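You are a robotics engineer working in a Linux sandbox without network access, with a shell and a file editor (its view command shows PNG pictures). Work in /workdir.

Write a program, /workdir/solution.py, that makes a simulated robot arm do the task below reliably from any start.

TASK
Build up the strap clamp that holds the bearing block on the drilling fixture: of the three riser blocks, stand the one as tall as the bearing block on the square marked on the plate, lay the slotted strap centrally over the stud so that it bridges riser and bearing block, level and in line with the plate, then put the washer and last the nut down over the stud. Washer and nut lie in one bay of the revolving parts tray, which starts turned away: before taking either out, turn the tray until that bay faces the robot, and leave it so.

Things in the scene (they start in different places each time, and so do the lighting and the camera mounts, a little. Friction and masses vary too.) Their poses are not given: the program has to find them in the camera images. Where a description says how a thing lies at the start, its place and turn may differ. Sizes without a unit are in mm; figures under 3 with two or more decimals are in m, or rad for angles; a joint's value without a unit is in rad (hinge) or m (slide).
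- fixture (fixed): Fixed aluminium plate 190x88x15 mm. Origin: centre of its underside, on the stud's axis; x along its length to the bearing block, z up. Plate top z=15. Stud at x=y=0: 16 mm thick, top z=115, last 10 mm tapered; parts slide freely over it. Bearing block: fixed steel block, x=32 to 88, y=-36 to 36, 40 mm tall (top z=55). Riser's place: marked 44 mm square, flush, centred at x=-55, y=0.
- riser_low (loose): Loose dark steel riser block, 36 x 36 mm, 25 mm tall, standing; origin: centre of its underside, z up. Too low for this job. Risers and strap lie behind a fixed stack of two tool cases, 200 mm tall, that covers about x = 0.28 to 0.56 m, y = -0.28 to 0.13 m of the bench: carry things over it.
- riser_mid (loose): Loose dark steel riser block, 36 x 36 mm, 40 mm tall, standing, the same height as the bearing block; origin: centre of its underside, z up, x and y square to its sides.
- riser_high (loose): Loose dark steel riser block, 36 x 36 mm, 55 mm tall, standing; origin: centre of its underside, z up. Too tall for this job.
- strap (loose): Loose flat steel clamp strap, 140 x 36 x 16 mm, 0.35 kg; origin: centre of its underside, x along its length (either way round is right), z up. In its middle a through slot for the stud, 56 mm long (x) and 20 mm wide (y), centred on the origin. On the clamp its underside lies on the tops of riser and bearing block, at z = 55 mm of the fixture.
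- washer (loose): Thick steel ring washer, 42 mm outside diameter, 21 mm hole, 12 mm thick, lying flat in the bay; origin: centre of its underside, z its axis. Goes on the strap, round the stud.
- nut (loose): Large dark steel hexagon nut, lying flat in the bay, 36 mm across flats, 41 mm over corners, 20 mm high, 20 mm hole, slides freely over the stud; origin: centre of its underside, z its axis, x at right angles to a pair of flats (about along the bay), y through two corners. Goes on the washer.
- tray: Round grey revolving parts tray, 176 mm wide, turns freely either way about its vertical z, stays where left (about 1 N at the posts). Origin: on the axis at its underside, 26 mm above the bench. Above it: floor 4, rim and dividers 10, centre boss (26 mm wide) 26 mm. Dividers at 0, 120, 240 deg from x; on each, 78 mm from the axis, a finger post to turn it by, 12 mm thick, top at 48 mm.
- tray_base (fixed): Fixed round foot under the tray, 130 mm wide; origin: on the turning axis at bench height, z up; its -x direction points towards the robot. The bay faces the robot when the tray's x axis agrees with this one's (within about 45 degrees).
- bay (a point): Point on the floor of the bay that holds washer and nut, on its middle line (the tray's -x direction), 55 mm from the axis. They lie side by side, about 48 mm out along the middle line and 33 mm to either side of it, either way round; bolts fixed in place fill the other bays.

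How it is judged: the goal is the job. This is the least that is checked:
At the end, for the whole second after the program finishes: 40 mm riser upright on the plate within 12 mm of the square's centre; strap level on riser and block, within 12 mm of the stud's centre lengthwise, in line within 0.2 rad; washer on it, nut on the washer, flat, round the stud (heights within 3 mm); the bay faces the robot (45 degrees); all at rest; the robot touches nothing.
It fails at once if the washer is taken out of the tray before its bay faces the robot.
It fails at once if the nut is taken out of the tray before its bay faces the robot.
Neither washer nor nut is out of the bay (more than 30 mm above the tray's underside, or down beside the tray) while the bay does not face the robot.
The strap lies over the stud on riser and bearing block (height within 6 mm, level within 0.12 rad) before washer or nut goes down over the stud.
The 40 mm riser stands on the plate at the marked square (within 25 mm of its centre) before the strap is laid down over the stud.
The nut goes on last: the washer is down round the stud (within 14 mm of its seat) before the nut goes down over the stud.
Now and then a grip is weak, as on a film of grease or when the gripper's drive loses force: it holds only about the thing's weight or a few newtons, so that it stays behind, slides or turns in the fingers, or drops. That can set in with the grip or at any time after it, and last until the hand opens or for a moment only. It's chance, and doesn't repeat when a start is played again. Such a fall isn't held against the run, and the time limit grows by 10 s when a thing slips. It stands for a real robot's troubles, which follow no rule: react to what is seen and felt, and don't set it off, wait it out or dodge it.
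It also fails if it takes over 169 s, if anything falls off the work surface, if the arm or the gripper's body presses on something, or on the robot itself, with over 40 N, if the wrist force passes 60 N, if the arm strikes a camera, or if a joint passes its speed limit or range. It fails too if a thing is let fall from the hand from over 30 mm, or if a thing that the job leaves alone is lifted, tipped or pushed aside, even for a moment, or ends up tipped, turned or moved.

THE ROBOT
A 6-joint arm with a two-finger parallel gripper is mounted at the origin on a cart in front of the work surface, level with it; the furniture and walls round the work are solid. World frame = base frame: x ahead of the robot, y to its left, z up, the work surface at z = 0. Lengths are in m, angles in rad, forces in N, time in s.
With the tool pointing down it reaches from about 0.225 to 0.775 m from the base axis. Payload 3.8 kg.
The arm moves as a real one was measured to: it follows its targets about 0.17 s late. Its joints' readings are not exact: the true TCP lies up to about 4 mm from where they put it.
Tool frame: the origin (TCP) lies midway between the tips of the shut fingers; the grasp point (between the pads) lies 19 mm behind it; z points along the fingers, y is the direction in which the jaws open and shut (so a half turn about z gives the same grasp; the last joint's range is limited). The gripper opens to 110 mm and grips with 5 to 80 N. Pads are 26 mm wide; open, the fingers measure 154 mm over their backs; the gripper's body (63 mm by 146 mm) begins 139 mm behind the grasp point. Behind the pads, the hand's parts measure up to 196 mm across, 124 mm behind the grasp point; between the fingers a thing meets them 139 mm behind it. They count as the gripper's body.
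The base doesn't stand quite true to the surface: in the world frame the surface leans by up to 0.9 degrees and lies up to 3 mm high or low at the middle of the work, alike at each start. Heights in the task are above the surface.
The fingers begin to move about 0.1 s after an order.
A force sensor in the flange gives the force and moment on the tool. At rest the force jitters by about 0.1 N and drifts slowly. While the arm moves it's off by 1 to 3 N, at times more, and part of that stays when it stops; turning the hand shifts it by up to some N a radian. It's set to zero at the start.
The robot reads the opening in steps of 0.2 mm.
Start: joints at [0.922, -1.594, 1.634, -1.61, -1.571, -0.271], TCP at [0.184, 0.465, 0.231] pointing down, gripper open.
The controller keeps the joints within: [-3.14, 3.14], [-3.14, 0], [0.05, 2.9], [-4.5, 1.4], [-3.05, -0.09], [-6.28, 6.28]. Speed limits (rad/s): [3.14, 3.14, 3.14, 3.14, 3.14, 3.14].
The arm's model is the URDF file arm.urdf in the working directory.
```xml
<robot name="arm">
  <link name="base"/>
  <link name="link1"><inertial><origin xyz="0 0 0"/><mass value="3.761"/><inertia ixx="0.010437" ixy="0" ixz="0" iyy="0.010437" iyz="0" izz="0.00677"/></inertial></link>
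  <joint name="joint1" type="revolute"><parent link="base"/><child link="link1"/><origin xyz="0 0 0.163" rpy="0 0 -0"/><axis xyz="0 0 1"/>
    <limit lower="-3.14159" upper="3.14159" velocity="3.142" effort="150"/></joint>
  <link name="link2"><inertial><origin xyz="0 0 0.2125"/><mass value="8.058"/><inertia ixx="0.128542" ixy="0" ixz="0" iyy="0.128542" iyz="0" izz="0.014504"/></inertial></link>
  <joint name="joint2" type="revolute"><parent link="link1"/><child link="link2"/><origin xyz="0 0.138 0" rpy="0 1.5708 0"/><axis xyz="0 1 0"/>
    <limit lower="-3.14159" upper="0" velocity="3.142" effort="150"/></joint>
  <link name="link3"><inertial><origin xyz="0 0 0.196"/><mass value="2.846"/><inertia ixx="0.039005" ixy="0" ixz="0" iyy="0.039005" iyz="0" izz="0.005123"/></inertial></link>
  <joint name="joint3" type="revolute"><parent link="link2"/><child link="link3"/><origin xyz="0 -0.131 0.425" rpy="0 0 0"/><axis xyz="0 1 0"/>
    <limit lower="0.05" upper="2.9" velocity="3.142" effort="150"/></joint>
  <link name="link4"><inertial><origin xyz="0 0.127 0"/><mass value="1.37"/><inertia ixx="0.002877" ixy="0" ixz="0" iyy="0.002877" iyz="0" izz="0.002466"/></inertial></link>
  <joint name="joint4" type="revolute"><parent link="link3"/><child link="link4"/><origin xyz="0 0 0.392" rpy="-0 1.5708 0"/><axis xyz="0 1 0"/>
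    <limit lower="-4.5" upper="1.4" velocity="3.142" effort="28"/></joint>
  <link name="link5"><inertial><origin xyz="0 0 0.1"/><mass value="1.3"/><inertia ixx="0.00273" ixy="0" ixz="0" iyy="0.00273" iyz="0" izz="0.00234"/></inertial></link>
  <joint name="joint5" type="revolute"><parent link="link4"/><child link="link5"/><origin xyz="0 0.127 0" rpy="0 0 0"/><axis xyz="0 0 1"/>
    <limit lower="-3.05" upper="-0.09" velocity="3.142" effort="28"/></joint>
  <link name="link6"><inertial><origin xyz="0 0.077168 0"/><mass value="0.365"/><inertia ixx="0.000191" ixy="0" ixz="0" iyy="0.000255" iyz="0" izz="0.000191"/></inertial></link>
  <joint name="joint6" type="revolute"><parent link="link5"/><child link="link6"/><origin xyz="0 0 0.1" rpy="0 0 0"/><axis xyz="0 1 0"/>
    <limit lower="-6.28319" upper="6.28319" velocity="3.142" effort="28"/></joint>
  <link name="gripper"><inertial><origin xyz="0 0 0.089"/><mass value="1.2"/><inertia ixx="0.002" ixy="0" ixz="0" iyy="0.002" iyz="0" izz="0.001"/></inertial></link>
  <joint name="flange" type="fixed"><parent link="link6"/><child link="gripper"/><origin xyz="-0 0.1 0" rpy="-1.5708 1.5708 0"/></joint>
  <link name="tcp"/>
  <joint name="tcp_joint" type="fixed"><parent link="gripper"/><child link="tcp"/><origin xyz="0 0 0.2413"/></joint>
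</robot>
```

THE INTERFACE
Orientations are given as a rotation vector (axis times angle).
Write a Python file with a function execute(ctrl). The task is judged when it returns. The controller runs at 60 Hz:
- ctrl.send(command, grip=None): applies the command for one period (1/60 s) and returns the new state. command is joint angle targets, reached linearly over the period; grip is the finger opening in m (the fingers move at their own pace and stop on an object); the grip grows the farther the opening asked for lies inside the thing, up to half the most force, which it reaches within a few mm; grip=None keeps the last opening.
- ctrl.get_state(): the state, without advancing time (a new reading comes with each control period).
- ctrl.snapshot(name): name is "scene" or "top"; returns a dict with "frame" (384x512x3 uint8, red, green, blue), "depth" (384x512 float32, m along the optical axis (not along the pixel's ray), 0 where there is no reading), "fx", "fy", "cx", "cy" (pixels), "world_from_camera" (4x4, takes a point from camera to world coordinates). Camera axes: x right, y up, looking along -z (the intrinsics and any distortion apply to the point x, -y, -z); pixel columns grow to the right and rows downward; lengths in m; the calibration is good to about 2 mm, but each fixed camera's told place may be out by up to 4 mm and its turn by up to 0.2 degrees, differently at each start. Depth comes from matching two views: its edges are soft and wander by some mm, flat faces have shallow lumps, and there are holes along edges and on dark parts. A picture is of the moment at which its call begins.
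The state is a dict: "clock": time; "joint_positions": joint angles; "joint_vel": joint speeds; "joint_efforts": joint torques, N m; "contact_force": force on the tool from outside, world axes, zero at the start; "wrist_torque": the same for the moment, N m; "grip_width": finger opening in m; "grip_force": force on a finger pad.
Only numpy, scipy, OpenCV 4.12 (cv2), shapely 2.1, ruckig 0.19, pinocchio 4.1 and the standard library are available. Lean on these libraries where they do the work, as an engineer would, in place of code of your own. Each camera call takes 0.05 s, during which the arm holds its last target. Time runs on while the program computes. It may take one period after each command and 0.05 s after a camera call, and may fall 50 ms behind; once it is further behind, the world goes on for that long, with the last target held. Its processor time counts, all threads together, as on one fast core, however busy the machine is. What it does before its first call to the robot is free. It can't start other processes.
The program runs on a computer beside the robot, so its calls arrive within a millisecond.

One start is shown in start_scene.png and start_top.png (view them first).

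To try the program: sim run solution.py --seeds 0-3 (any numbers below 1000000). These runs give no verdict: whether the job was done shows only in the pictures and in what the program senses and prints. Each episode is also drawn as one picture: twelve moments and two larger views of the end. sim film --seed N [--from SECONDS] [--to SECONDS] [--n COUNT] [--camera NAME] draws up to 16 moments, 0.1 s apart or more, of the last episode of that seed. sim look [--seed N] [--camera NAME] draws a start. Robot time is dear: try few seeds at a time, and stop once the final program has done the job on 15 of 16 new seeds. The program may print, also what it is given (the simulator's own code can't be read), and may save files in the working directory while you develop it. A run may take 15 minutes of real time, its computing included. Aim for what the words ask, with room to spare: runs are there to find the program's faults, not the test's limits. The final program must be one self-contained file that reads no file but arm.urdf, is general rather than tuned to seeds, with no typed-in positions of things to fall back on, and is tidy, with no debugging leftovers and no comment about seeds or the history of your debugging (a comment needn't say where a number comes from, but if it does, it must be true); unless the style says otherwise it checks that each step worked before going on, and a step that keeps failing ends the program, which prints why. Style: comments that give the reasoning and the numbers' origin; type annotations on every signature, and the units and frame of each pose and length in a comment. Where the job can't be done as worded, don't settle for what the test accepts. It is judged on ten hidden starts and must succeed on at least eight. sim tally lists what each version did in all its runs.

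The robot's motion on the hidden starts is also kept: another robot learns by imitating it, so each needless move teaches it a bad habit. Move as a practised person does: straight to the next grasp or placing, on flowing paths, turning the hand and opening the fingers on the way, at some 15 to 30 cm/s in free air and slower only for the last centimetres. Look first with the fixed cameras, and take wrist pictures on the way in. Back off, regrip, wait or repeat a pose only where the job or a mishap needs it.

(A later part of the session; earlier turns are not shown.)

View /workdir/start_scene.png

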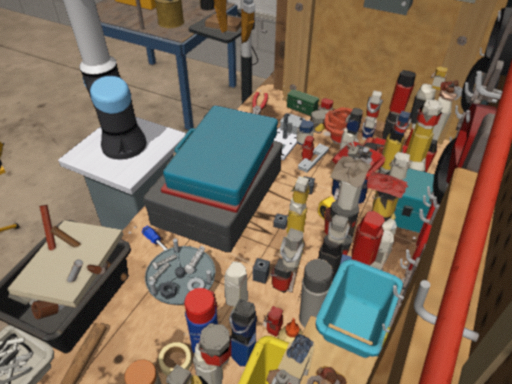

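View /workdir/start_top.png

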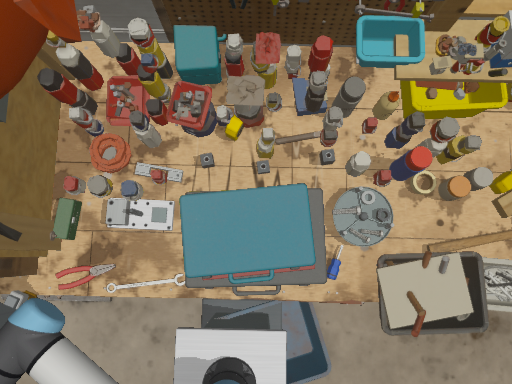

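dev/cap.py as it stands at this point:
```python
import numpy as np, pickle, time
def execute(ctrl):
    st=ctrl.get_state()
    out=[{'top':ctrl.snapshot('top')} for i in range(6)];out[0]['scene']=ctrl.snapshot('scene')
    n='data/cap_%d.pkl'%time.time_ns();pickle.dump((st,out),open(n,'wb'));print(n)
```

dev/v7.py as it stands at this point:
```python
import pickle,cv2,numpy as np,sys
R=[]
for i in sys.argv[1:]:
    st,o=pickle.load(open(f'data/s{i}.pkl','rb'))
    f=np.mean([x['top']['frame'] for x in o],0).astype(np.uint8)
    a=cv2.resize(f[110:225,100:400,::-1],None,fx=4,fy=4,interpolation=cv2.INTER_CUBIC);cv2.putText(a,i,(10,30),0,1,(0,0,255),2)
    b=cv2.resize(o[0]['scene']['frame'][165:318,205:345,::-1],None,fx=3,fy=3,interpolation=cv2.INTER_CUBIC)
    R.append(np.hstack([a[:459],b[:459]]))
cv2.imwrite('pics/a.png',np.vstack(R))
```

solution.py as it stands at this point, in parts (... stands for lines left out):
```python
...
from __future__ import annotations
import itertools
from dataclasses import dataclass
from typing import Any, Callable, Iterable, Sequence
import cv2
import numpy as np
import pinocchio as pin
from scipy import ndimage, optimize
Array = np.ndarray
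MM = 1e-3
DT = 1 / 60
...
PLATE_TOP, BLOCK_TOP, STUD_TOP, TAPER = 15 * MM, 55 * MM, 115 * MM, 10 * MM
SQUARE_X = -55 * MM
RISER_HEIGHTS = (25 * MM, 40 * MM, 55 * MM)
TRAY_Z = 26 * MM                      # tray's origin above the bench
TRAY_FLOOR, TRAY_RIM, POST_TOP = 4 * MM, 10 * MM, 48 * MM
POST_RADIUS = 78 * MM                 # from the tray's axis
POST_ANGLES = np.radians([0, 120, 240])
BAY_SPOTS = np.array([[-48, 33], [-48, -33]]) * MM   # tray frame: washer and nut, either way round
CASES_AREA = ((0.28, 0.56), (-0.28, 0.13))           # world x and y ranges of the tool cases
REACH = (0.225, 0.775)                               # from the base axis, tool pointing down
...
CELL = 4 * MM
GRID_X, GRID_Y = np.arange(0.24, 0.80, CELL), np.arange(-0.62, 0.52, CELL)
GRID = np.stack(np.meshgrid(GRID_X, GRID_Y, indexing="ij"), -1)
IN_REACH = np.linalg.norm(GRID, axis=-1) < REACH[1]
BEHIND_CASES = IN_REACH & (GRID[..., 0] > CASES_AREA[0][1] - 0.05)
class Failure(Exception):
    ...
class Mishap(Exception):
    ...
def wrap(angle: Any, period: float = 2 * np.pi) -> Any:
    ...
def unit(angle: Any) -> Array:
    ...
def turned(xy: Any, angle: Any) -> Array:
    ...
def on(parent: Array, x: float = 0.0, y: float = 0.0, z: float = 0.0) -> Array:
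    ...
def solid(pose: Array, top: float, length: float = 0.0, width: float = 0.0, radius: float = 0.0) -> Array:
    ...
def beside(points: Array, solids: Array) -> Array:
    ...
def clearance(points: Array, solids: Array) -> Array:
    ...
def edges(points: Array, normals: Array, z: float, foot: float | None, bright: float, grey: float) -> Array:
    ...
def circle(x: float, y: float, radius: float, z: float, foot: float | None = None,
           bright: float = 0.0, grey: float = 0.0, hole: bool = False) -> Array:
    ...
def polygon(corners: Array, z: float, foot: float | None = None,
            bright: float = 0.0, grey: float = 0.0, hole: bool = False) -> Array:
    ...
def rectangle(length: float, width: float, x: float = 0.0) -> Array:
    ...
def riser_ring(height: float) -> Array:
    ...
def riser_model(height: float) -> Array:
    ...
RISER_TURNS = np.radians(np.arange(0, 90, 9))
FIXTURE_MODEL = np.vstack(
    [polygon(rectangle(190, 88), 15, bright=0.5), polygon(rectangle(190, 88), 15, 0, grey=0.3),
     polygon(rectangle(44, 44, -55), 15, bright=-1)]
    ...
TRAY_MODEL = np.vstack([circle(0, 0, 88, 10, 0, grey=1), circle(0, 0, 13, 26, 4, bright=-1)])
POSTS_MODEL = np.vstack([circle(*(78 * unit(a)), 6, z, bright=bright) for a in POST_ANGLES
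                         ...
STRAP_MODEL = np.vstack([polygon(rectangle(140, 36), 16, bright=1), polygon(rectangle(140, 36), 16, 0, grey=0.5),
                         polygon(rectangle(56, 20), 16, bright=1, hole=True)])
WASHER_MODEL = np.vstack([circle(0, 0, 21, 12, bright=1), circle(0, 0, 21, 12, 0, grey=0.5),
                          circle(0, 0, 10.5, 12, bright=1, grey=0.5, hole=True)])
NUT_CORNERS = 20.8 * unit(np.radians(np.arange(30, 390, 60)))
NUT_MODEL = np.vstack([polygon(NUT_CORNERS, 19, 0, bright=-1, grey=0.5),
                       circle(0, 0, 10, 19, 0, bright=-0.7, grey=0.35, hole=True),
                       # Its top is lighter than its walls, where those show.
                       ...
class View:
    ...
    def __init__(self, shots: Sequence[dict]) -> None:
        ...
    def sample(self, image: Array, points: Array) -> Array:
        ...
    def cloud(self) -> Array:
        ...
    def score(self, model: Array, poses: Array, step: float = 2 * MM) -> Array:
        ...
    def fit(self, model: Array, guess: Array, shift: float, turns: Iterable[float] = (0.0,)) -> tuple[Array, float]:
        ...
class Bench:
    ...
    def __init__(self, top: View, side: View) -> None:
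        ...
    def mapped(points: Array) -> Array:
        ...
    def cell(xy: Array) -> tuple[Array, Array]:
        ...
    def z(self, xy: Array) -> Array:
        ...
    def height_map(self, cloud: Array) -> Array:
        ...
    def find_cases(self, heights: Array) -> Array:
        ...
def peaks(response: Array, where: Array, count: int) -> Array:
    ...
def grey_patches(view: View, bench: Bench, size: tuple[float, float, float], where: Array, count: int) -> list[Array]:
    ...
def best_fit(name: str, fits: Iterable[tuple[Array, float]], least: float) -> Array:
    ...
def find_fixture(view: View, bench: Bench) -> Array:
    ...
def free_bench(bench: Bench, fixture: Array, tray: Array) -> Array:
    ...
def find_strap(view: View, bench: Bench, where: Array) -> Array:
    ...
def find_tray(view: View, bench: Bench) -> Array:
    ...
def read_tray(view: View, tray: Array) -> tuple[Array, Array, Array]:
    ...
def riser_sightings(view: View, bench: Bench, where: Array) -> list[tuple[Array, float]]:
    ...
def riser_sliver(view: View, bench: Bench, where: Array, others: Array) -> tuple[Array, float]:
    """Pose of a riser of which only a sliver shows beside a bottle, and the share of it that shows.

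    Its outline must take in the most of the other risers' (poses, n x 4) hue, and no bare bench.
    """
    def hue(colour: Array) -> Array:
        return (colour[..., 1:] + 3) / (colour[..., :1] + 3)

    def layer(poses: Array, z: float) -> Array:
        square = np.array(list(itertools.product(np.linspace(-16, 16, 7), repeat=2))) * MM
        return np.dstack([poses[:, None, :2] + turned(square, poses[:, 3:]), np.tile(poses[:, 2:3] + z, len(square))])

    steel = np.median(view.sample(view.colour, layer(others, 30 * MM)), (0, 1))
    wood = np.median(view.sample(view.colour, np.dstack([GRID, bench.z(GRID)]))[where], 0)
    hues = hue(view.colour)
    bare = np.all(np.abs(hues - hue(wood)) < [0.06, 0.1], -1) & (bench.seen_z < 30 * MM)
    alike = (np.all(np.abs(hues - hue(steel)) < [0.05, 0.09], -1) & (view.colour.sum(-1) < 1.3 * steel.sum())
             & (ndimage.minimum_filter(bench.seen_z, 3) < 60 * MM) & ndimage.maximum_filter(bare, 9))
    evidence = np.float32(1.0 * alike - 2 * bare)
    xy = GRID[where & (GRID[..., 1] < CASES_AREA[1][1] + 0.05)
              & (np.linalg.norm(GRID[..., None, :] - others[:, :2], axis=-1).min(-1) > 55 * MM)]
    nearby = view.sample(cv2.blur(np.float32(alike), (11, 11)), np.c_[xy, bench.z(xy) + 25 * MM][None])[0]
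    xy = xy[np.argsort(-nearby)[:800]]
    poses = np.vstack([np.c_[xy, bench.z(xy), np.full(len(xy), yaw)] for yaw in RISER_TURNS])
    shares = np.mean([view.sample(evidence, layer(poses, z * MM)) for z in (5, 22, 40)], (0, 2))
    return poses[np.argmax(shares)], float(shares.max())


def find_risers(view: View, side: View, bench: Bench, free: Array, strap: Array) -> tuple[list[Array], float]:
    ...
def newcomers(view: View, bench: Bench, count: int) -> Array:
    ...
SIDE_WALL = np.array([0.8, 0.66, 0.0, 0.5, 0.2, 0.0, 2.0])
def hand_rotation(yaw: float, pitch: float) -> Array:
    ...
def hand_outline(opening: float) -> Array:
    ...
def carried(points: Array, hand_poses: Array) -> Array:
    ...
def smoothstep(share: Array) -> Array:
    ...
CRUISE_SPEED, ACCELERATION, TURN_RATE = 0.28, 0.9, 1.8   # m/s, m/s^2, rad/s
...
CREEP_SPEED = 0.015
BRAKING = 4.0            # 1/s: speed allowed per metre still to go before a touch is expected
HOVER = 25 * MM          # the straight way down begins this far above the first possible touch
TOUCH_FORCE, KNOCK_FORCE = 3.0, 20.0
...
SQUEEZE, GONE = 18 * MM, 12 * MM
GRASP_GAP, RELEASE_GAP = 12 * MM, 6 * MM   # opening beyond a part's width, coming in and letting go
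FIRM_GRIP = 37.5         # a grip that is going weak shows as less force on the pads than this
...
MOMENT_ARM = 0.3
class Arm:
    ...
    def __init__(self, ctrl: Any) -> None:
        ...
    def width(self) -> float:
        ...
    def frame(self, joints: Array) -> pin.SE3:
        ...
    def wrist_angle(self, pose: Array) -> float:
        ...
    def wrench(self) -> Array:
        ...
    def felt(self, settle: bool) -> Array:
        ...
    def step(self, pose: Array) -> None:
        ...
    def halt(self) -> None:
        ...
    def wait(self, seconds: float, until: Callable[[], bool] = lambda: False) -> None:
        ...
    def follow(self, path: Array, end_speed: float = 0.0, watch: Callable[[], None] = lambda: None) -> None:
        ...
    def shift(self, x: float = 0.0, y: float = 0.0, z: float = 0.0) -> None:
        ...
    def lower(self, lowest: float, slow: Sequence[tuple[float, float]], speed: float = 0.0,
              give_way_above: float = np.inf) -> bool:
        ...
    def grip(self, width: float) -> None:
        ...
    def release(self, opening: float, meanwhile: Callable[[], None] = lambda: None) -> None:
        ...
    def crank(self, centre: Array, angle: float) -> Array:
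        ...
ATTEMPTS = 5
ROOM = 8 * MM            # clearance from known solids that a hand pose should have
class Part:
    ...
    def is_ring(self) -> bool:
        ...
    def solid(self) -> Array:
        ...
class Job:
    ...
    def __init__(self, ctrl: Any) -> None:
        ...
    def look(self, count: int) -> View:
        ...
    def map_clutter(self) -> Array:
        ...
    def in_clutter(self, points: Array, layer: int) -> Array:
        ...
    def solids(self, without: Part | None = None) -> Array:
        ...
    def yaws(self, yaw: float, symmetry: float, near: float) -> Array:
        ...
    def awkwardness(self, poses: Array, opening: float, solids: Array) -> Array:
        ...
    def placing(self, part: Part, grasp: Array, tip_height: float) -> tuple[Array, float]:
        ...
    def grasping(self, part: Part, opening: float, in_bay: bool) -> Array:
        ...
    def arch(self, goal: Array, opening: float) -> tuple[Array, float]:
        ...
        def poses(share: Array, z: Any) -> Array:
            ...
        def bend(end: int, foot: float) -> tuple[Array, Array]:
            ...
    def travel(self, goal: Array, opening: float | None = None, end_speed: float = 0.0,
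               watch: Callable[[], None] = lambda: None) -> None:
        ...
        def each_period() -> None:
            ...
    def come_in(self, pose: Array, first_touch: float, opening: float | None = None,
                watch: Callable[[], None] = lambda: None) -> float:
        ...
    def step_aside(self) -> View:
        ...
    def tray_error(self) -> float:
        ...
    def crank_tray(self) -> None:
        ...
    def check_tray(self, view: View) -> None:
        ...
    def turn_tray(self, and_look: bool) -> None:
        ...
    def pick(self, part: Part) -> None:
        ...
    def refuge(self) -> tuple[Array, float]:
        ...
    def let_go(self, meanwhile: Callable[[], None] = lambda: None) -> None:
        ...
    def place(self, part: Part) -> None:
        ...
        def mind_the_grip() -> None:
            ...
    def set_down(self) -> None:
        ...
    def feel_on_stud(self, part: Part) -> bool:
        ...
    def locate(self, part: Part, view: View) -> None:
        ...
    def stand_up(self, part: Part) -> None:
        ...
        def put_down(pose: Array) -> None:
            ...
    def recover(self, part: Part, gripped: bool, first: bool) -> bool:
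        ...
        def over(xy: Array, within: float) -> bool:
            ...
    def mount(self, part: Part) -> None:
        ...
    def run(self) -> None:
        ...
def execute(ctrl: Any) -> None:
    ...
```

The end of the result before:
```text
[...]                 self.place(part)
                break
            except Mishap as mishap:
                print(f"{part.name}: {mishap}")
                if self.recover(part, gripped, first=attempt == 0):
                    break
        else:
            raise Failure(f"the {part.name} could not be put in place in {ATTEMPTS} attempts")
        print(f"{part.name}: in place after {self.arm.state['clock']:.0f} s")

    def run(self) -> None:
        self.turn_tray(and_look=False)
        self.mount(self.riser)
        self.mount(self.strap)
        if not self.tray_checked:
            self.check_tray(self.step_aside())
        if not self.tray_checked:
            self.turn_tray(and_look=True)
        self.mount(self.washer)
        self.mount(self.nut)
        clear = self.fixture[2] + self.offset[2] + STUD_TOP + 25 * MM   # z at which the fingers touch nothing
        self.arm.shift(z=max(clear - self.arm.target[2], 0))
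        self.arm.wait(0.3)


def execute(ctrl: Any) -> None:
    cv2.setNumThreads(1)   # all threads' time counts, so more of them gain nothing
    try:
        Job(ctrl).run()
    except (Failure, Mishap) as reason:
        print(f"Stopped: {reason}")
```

```bash
cd /workdir; sim run solution.py --seeds 106,200-206 | grep -v -e drawn -e printed
```

```text
seed 106: ran (45.9 s, 0.45 s of it while the program computed)
  peaks (forces smoothed over 0.04 s; joint_speed as a share of its limit): {'wrist_N': 11.47, 'joint_speed': 0.45}
    riser: in place after 16 s
    tray: the bay is 0 degrees from facing the robot
    strap: in place after 23 s
    washer: in place after 33 s
    nut: in place after 44 s
seed 200: ran (49.12 s, 0.38 s of it while the program computed)
  peaks (forces smoothed over 0.04 s; joint_speed as a share of its limit): {'wrist_N': 12.89, 'joint_speed': 0.46}
    riser: in place after 17 s
    tray: the bay is 1 degrees from facing the robot
    strap: in place after 24 s
    washer: in place after 35 s
    nut: the grip went weak
    nut: in place after 47 s
seed 201: ran (42.44 s, 4.36 s of it while the program computed)
  peaks (forces smoothed over 0.04 s; joint_speed as a share of its limit): {'wrist_N': 51.34, 'joint_speed': 0.65}
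    riser: in place after 18 s
    strap: the fingers landed on something
    strap: the hand knocked against something
    strap: the hand knocked against something
    strap: the hand knocked against something
    strap: the hand knocked against something
    Stopped: the strap could not be put in place in 5 attempts
seed 202: ran (48.56 s, 0.51 s of it while the program computed)
  peaks (forces smoothed over 0.04 s; joint_speed as a share of its limit): {'wrist_N': 10.68, 'joint_speed': 0.47}
    riser: in place after 17 s
    tray: the bay is 0 degrees from facing the robot
    strap: in place after 23 s
    washer: the grip went weak
    washer: in place after 37 s
    nut: in place after 46 s
seed 203: ran (45.49 s, 0.41 s of it while the program computed)
  peaks (forces smoothed over 0.04 s; joint_speed as a share of its limit): {'wrist_N': 12.01, 'joint_speed': 0.43}
    riser: in place after 16 s
    tray: the bay is 2 degrees from facing the robot
    strap: in place after 23 s
    washer: in place after 33 s
    nut: in place after 43 s
seed 204: ran (45.83 s, 0.37 s of it while the program computed)
  peaks (forces smoothed over 0.04 s; joint_speed as a share of its limit): {'wrist_N': 10.51, 'joint_speed': 0.5}
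    riser: in place after 17 s
    tray: the bay is 0 degrees from facing the robot
    strap: in place after 24 s
    washer: in place after 34 s
    nut: in place after 44 s
seed 205: ran (29.57 s, 0.41 s of it while the program computed)
  peaks (forces smoothed over 0.04 s; joint_speed as a share of its limit): {'wrist_N': 15.06, 'joint_speed': 0.55}
    riser: it may not be properly seated
    riser: in place after 19 s
    Stopped: the bay with washer and nut is not to be seen (best match 0.27)
seed 206: ran (2.09 s, 0.44 s of it while the program computed)
  peaks (forces smoothed over 0.04 s; joint_speed as a share of its limit): {'wrist_N': 0.03, 'joint_speed': 0.0}
    Stopped: the 40 mm riser is hidden from the cameras
8 run
```

```bash
cd /workdir; ls pics | grep _20; for s in 201 205 206; do sim run dev/cap.py --seeds $s >/dev/null; mv data/cap_*.pkl data/s$s.pkl; done; sed -i 's/\[110:225,100:400,::-1\],None,fx=4,fy=4/[110:263,70:400,::-1],None,fx=3,fy=3/' dev/v7.py; python3 dev/v7.py 201 205 206
```

View /workdir/pics/a.png

```text
film_124_200.png
film_124_201.png
film_124_202.png
film_124_203.png
film_124_204.png
film_124_205.png
```

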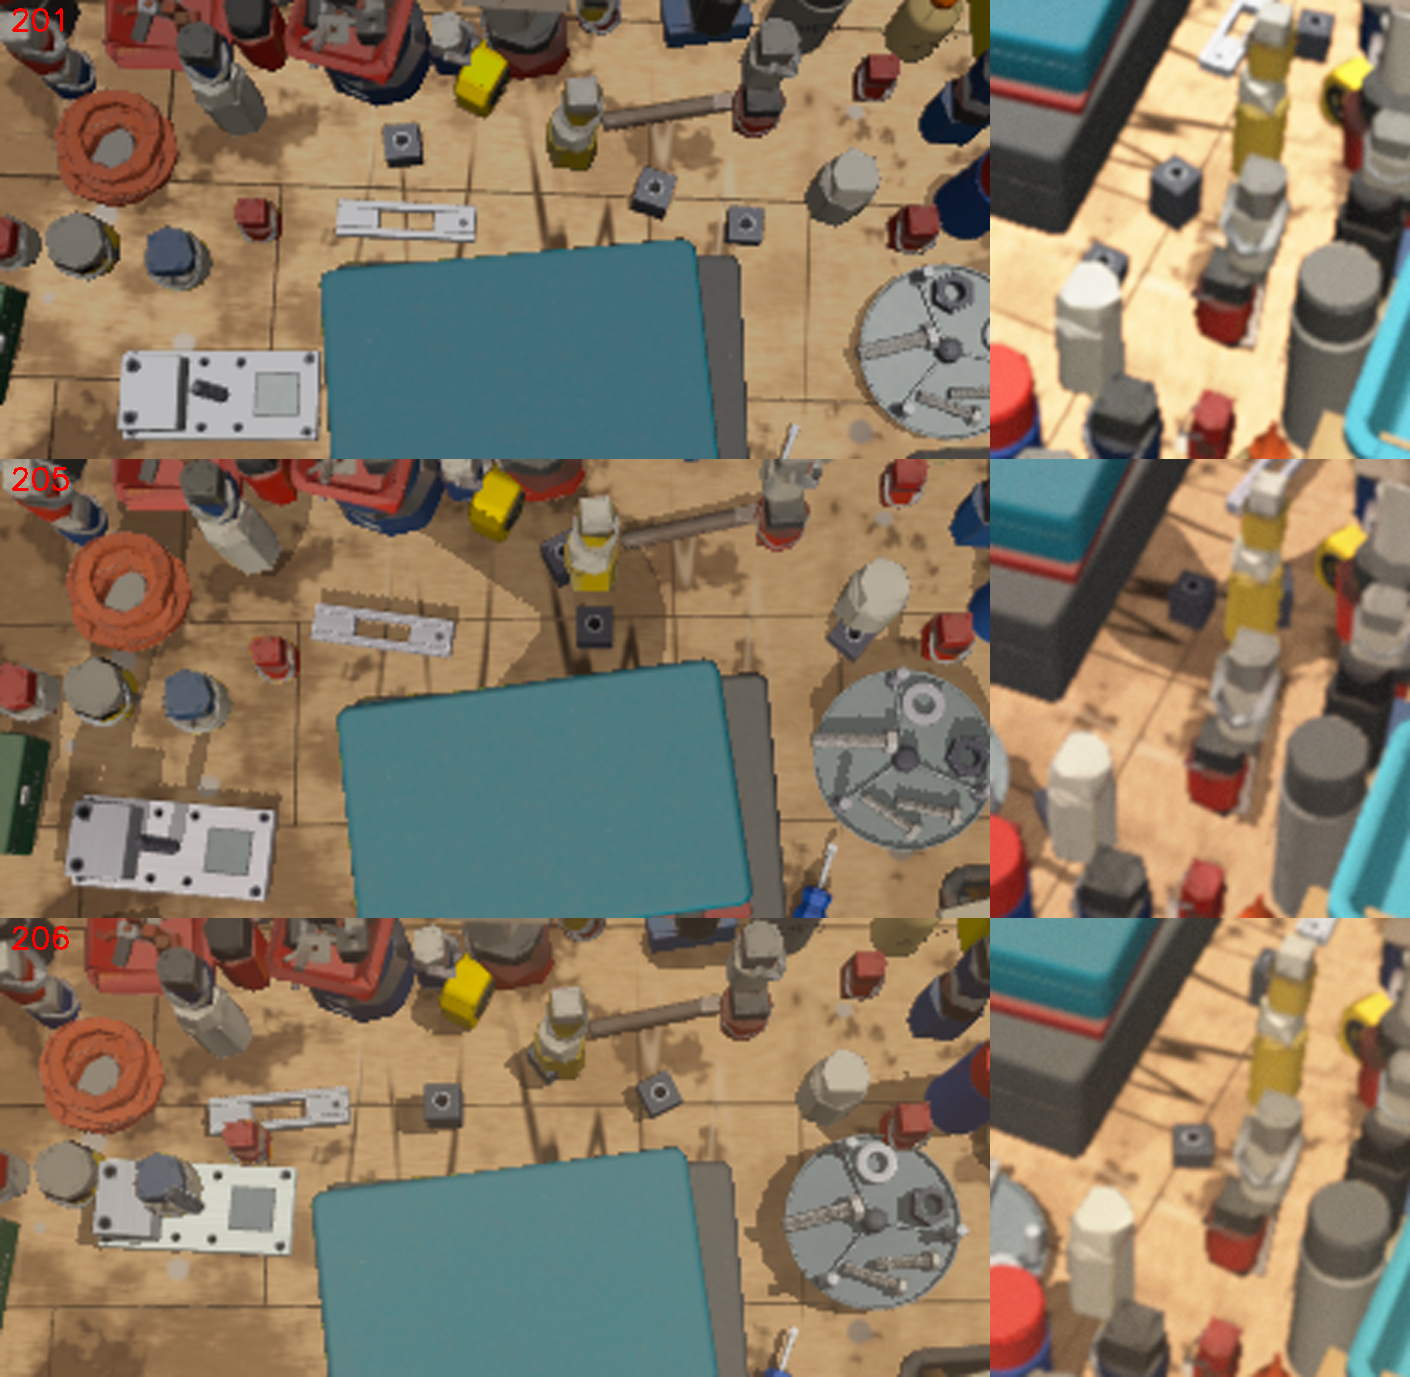

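```bash
cd /workdir; cat > dev/t9.py <<'E'
import pickle,sys,numpy as np,cv2,glob
sys.dont_write_bytecode=True;sys.path[:0]=['.','dev']
from solution import *
np.set_printoptions(precision=3,suppress=True,linewidth=200);cv2.setNumThreads(1)
class C:
    def __init__(s,i):s.st,s.o=pickle.load(open(f'data/s{i}.pkl','rb'));s.k=-1
    def get_state(s):return s.st
    def snapshot(s,n):
        if n=='scene':return s.o[0]['scene']
        s.k+=1;return s.o[s.k%len(s.o)]['top']
ids=sorted(int(f[6:-4]) for f in glob.glob('data/s*.pkl'))
if __name__=='__main__':
  for i in ids:
    try:j=Job(C(i))
    except Failure as e:print(i,e);continue
    out=[]
    for p in (j.riser,j.strap):
        op=48*MM+2*p.doubt;g=j.grasping(p,op,False);S=j.solids(p);S=S[S[:,6]>g[2]]
        pts=carried(hand_outline(op),g[None]);r=[clearance(pts,s[None])[0] for s in S]
        tip=g[2]-p.pose[2];pl=j.placing(p,g,tip)[0];r2=clearance(carried(hand_outline(42*MM),pl[None]),j.solids(p)[:3])[0]
        if min(r)<0.007 or np.any(g[4:]) or r2<0.007:out.append('%s room %.0f (solid %d) lean %s tip %.0f clutter %d; place room %.0f'%(p.name,min(r)*1e3,np.argmin(r),np.degrees(g[4:]).round(),tip*1e3,j.in_clutter(pts,0)[0],r2*1e3))
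        if p is j.riser:p.pose=p.seat.copy()
    if out:print(i,j.strap.pose[[0,1,3]],*out,j.bench.cases[1][:5])
E
OMP_NUM_THREADS=1 python3 dev/t9.py
```

View /workdir/pics/film_124_201.png

View /workdir/pics/film_124_205.png

```text
0 [0.611 0.132 1.519] strap room 7 (solid 1) lean [-24.] tip 4 clutter 4; place room 29 [ 0.433 -0.039  0.111  0.11   0.171]
2 [0.624 0.102 1.29 ] riser room 8 (solid 2) lean [8.] tip 22 clutter 0; place room 86 strap room 8 (solid 2) lean [8.] tip 4 clutter 0; place room 94 [ 0.431 -0.044  0.119  0.111  0.169]
3 [0.608 0.137 1.371] riser room 41 (solid 13) lean [8.] tip 12 clutter 0; place room 62 strap room 7 (solid 2) lean [-8.] tip 4 clutter 0; place room 41 [ 0.435 -0.038  0.091  0.111  0.17 ]
5 [0.681 0.178 1.804] riser room 20 (solid 2) lean [-8.] tip 12 clutter 6; place room 90 [ 0.432 -0.041  0.095  0.114  0.173]
8 [0.628 0.136 1.746] strap room 17 (solid 1) lean [-8.] tip 4 clutter 0; place room 19 [ 0.433 -0.043  0.13   0.113  0.17 ]
9 [0.612 0.225 1.442] riser room 17 (solid 2) lean [8.] tip 12 clutter 0; place room 33 [ 0.433 -0.036  0.129  0.111  0.17 ]
15 the 40 mm riser is hidden from the cameras
16 [0.612 0.206 2.166] strap room 28 (solid 1) lean [8.] tip 4 clutter 0; place room 98 [ 0.43  -0.04   0.139  0.114  0.17 ]
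21 [0.618 0.233 1.61 ] riser room 16 (solid 2) lean [8.] tip 12 clutter 0; place room 28 [ 0.433 -0.04   0.117  0.112  0.172]
28 [0.608 0.164 1.257] riser room 15 (solid 2) lean [8.] tip 12 clutter 0; place room 12 [ 0.431 -0.037  0.103  0.112  0.17 ]
29 [0.656 0.169 1.575] riser room 11 (solid 1) lean [-8.] tip 12 clutter 0; place room 60 [ 0.432 -0.04   0.121  0.112  0.173]
30 [0.645 0.077 1.251] riser room 15 (solid 2) lean [-8.] tip 12 clutter 5; place room 46 [ 0.432 -0.04   0.113  0.114  0.169]
33 [0.601 0.102 1.551] riser room 32 (solid 1) lean [8.] tip 12 clutter 0; place room 28 strap room -3 (solid 1) lean [-24.] tip 4 clutter 4; place room 36 [ 0.431 -0.037  0.102  0.11   0.17 ]
37 [0.632 0.063 1.56 ] strap room 9 (solid 1) lean [16.] tip 4 clutter 0; place room 45 [ 0.434 -0.038  0.117  0.11   0.168]
38 [0.652 0.091 1.346] riser room 21 (solid 1) lean [-16.] tip 12 clutter 8; place room 9 strap room 19 (solid 1) lean [16.] tip 4 clutter 0; place room 51 [ 0.432 -0.039  0.112  0.111  0.171]
47 [0.605 0.153 1.667] strap room 7 (solid 1) lean [-16.] tip 4 clutter 4; place room 12 [ 0.432 -0.043  0.114  0.111  0.175]
48 [0.588 0.131 1.586] strap room -2 (solid 1) lean [-24.] tip 4 clutter 10; place room 36 [ 0.434 -0.046  0.121  0.11   0.172]
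49 [0.689 0.13  1.488] riser room 17 (solid 3) lean [-8.] tip 22 clutter 0; place room 66 [ 0.429 -0.039  0.116  0.113  0.168]
53 [0.626 0.133 1.455] strap room 2 (solid 4) lean [-8.] tip 4 clutter 0; place room 72 [ 0.431 -0.041  0.136  0.109  0.168]
54 [0.603 0.03  1.653] strap room -16 (solid 1) lean [0.] tip 4 clutter 0; place room 84 [ 0.435 -0.042  0.12   0.11   0.169]
56 [0.65  0.162 1.592] riser room 10 (solid 2) lean [24.] tip 12 clutter 0; place room 5 [ 0.432 -0.042  0.107  0.111  0.17 ]
57 [0.631 0.174 1.476] riser room 25 (solid 3) lean [-8.] tip 12 clutter 0; place room 74 [ 0.432 -0.038  0.1    0.111  0.171]
59 [0.631 0.156 1.55 ] strap room 31 (solid 1) lean [-8.] tip 4 clutter 0; place room 54 [ 0.428 -0.044  0.118  0.109  0.171]
201 [0.594 0.081 1.553] strap room -13 (solid 1) lean [-24.] tip 4 clutter 7; place room 26 [ 0.431 -0.042  0.122  0.11   0.172]
205 [0.615 0.124 1.435] strap room 8 (solid 1) lean [-16.] tip 4 clutter 4; place room 94 [ 0.43  -0.042  0.142  0.112  0.172]
206 the 40 mm riser is hidden from the cameras
```

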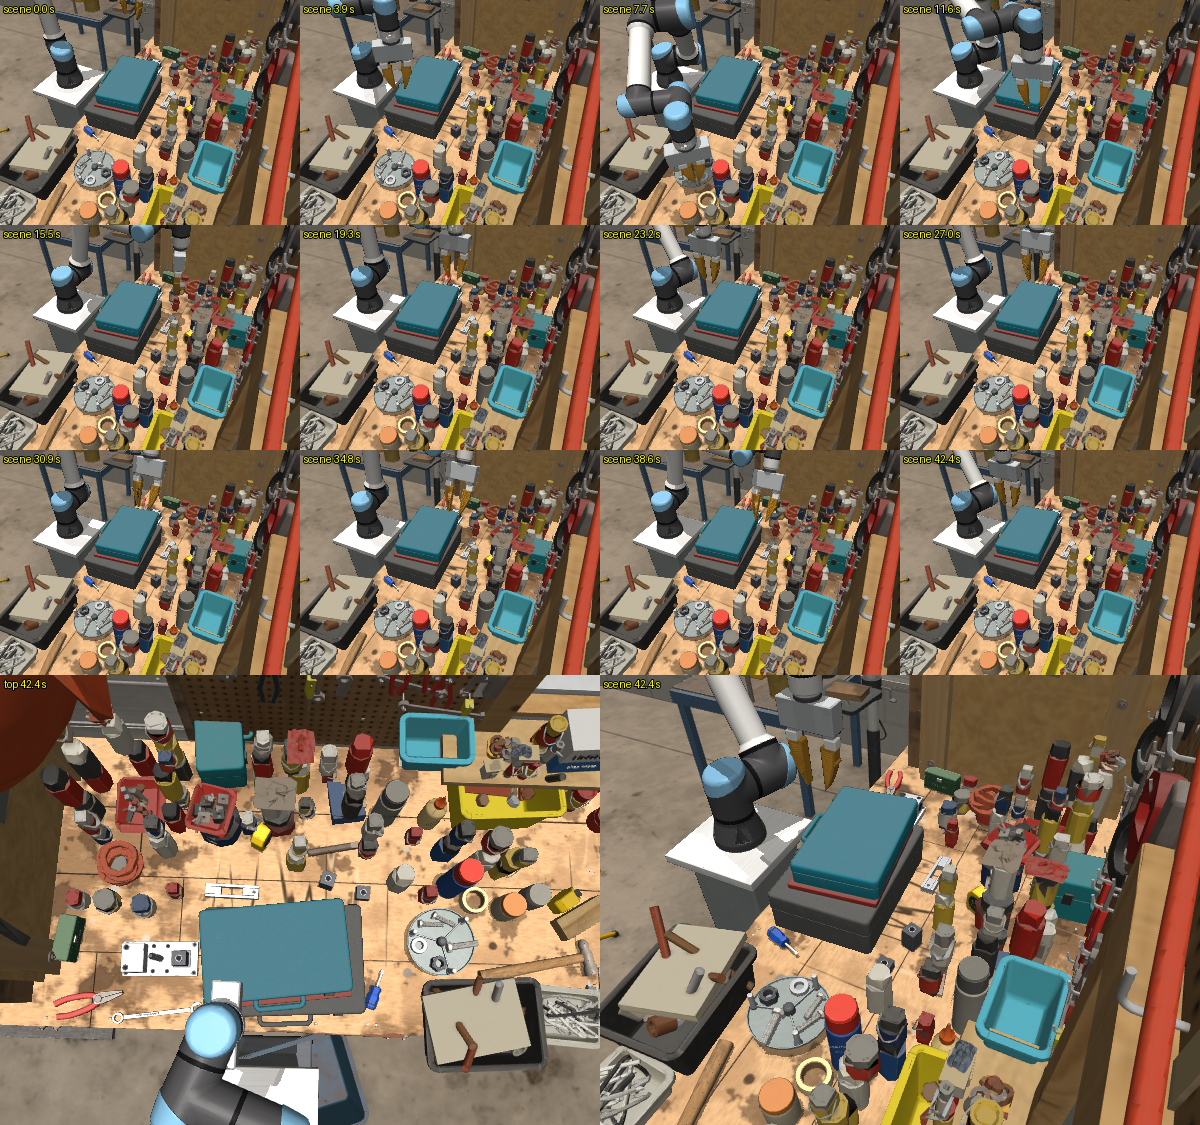

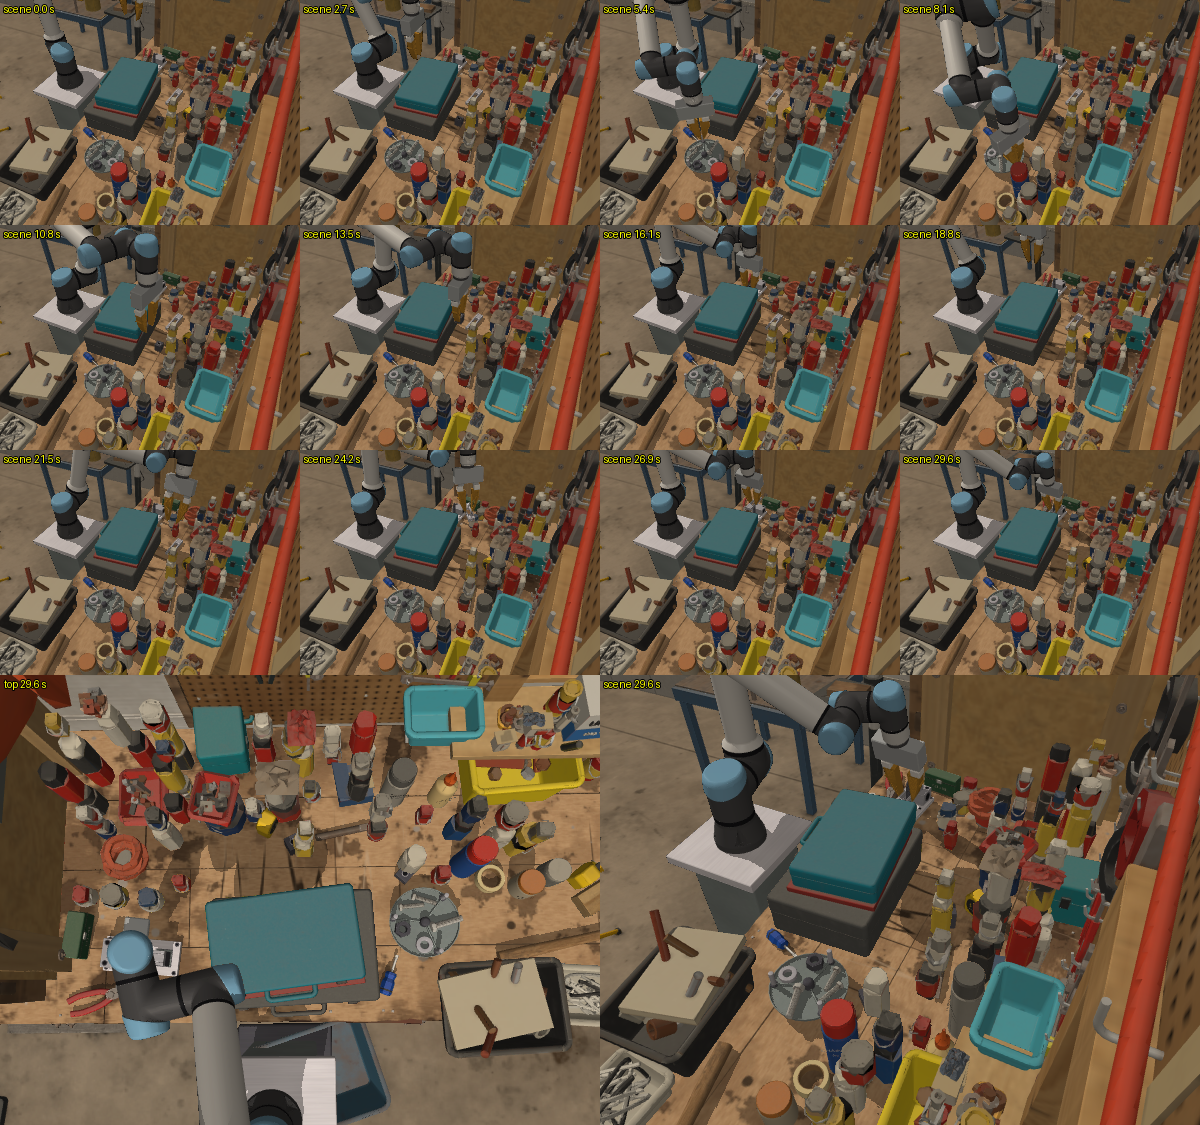

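```bash
cd /workdir; cat > dev/t10.py <<'E'
from t9 import *
import solution as M,copy
c=C(205);j=Job(c);im=cv2.resize(cv2.imread('pics/film_124_205.png')[675:1125,:600,::-1],(512,384),interpolation=cv2.INTER_AREA)
sh=dict(c.o[0]['top']);sh['frame']=im;pickle.dump((sh,j.tray),open('data/chk205.pkl','wb'))
v=View([sh]);poses=np.tile(j.tray,(120,1));poses[:,3]=np.radians(np.arange(120));s=v.score(POSTS_MODEL,poses,3*MM);print(s[::3].round(2),np.degrees(np.arctan2(j.tray[1],j.tray[0]))%120)
def px(v,P):
    l=(P-v.eye)@v.rotation;return np.c_[v.shot['cx']-v.shot['fx']*l[:,0]/l[:,2],v.shot['cy']+v.shot['fy']*l[:,1]/l[:,2]]
u=px(v,j.tray[None,:3])[0].astype(int);R=[cv2.resize(im[u[1]-40:u[1]+40,u[0]-40:u[0]+40,::-1],(560,560),interpolation=cv2.INTER_CUBIC)]
src=open('solution.py').read().replace("    return poses[np.argmax(shares)]","    LOG.append((poses,shares,evidence,steel,wood))\n    return poses[np.argmax(shares)]");G={'LOG':[],'__name__':'solution'};exec(src,G)
Q=[]
for i in (206,15,39):
    try:G['Job'](C(i))
    except G['Failure'] as e:pass
    poses,sh,ev,steel,wood=G['LOG'][-1];v=View([x['top'] for x in C(i).o]);o=np.argsort(-sh);K=[]
    for k in o:
        if all(np.linalg.norm(poses[k,:2]-poses[q,:2])>.04 for q in K):K.append(k)
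        if len(K)==4:break
    print(i,steel,wood,np.c_[poses[K],sh[K]],sep='\n')
    Q.append(np.vstack([cv2.resize(v.colour[125:195,220:380,::-1].astype(np.uint8),None,fx=4,fy=4,interpolation=cv2.INTER_CUBIC),cv2.cvtColor(cv2.resize(((ev[125:195,220:380]+2)*80).astype(np.uint8),None,fx=4,fy=4,interpolation=0),cv2.COLOR_GRAY2BGR)]))
cv2.imwrite('pics/a.png',np.vstack([np.hstack([R[0],Q[0]]),np.hstack([Q[1],Q[2][:,:560]])]))
E
OMP_NUM_THREADS=1 python3 dev/t10.py
```

View /workdir/pics/a.png

```text
[-0.01 -0.07 -0.11 -0.13 -0.1   0.01  0.13  0.04 -0.11 -0.1  -0.05 -0.06 -0.1  -0.17 -0.12 -0.01  0.05  0.08  0.09  0.09  0.04 -0.01  0.    0.01  0.05  0.08  0.12  0.11  0.07  0.11  0.1  -0.05 -0.08
 -0.04  0.01  0.01 -0.04 -0.01 -0.    0.  ] 81.16822476941175
206
[104.419  99.234  94.895]
[163.173 130.348  94.532]
[[ 0.672 -0.08   0.001  0.628  0.063]
 [ 0.736  0.128 -0.     1.257  0.055]
 [ 0.596 -0.432  0.004  1.1    0.029]
 [ 0.764  0.08   0.     1.414  0.019]]
15
[124.175 120.063 113.711]
[182.871 150.345 112.9  ]
[[ 0.592 -0.432  0.002  0.314  0.065]
 [ 0.74   0.136 -0.001  1.414  0.055]
 [ 0.628 -0.368  0.002  0.157  0.055]
 [ 0.72  -0.28   0.001  1.1   -0.024]]
39
[111.128 111.782 110.239]
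[186.053 152.445 113.94 ]
[[ 0.716 -0.088  0.002  0.     0.046]
 [ 0.72  -0.28   0.003  1.1    0.032]
 [ 0.772  0.028  0.001  0.471  0.03 ]
 [ 0.74   0.128 -0.     1.257  0.021]]
```

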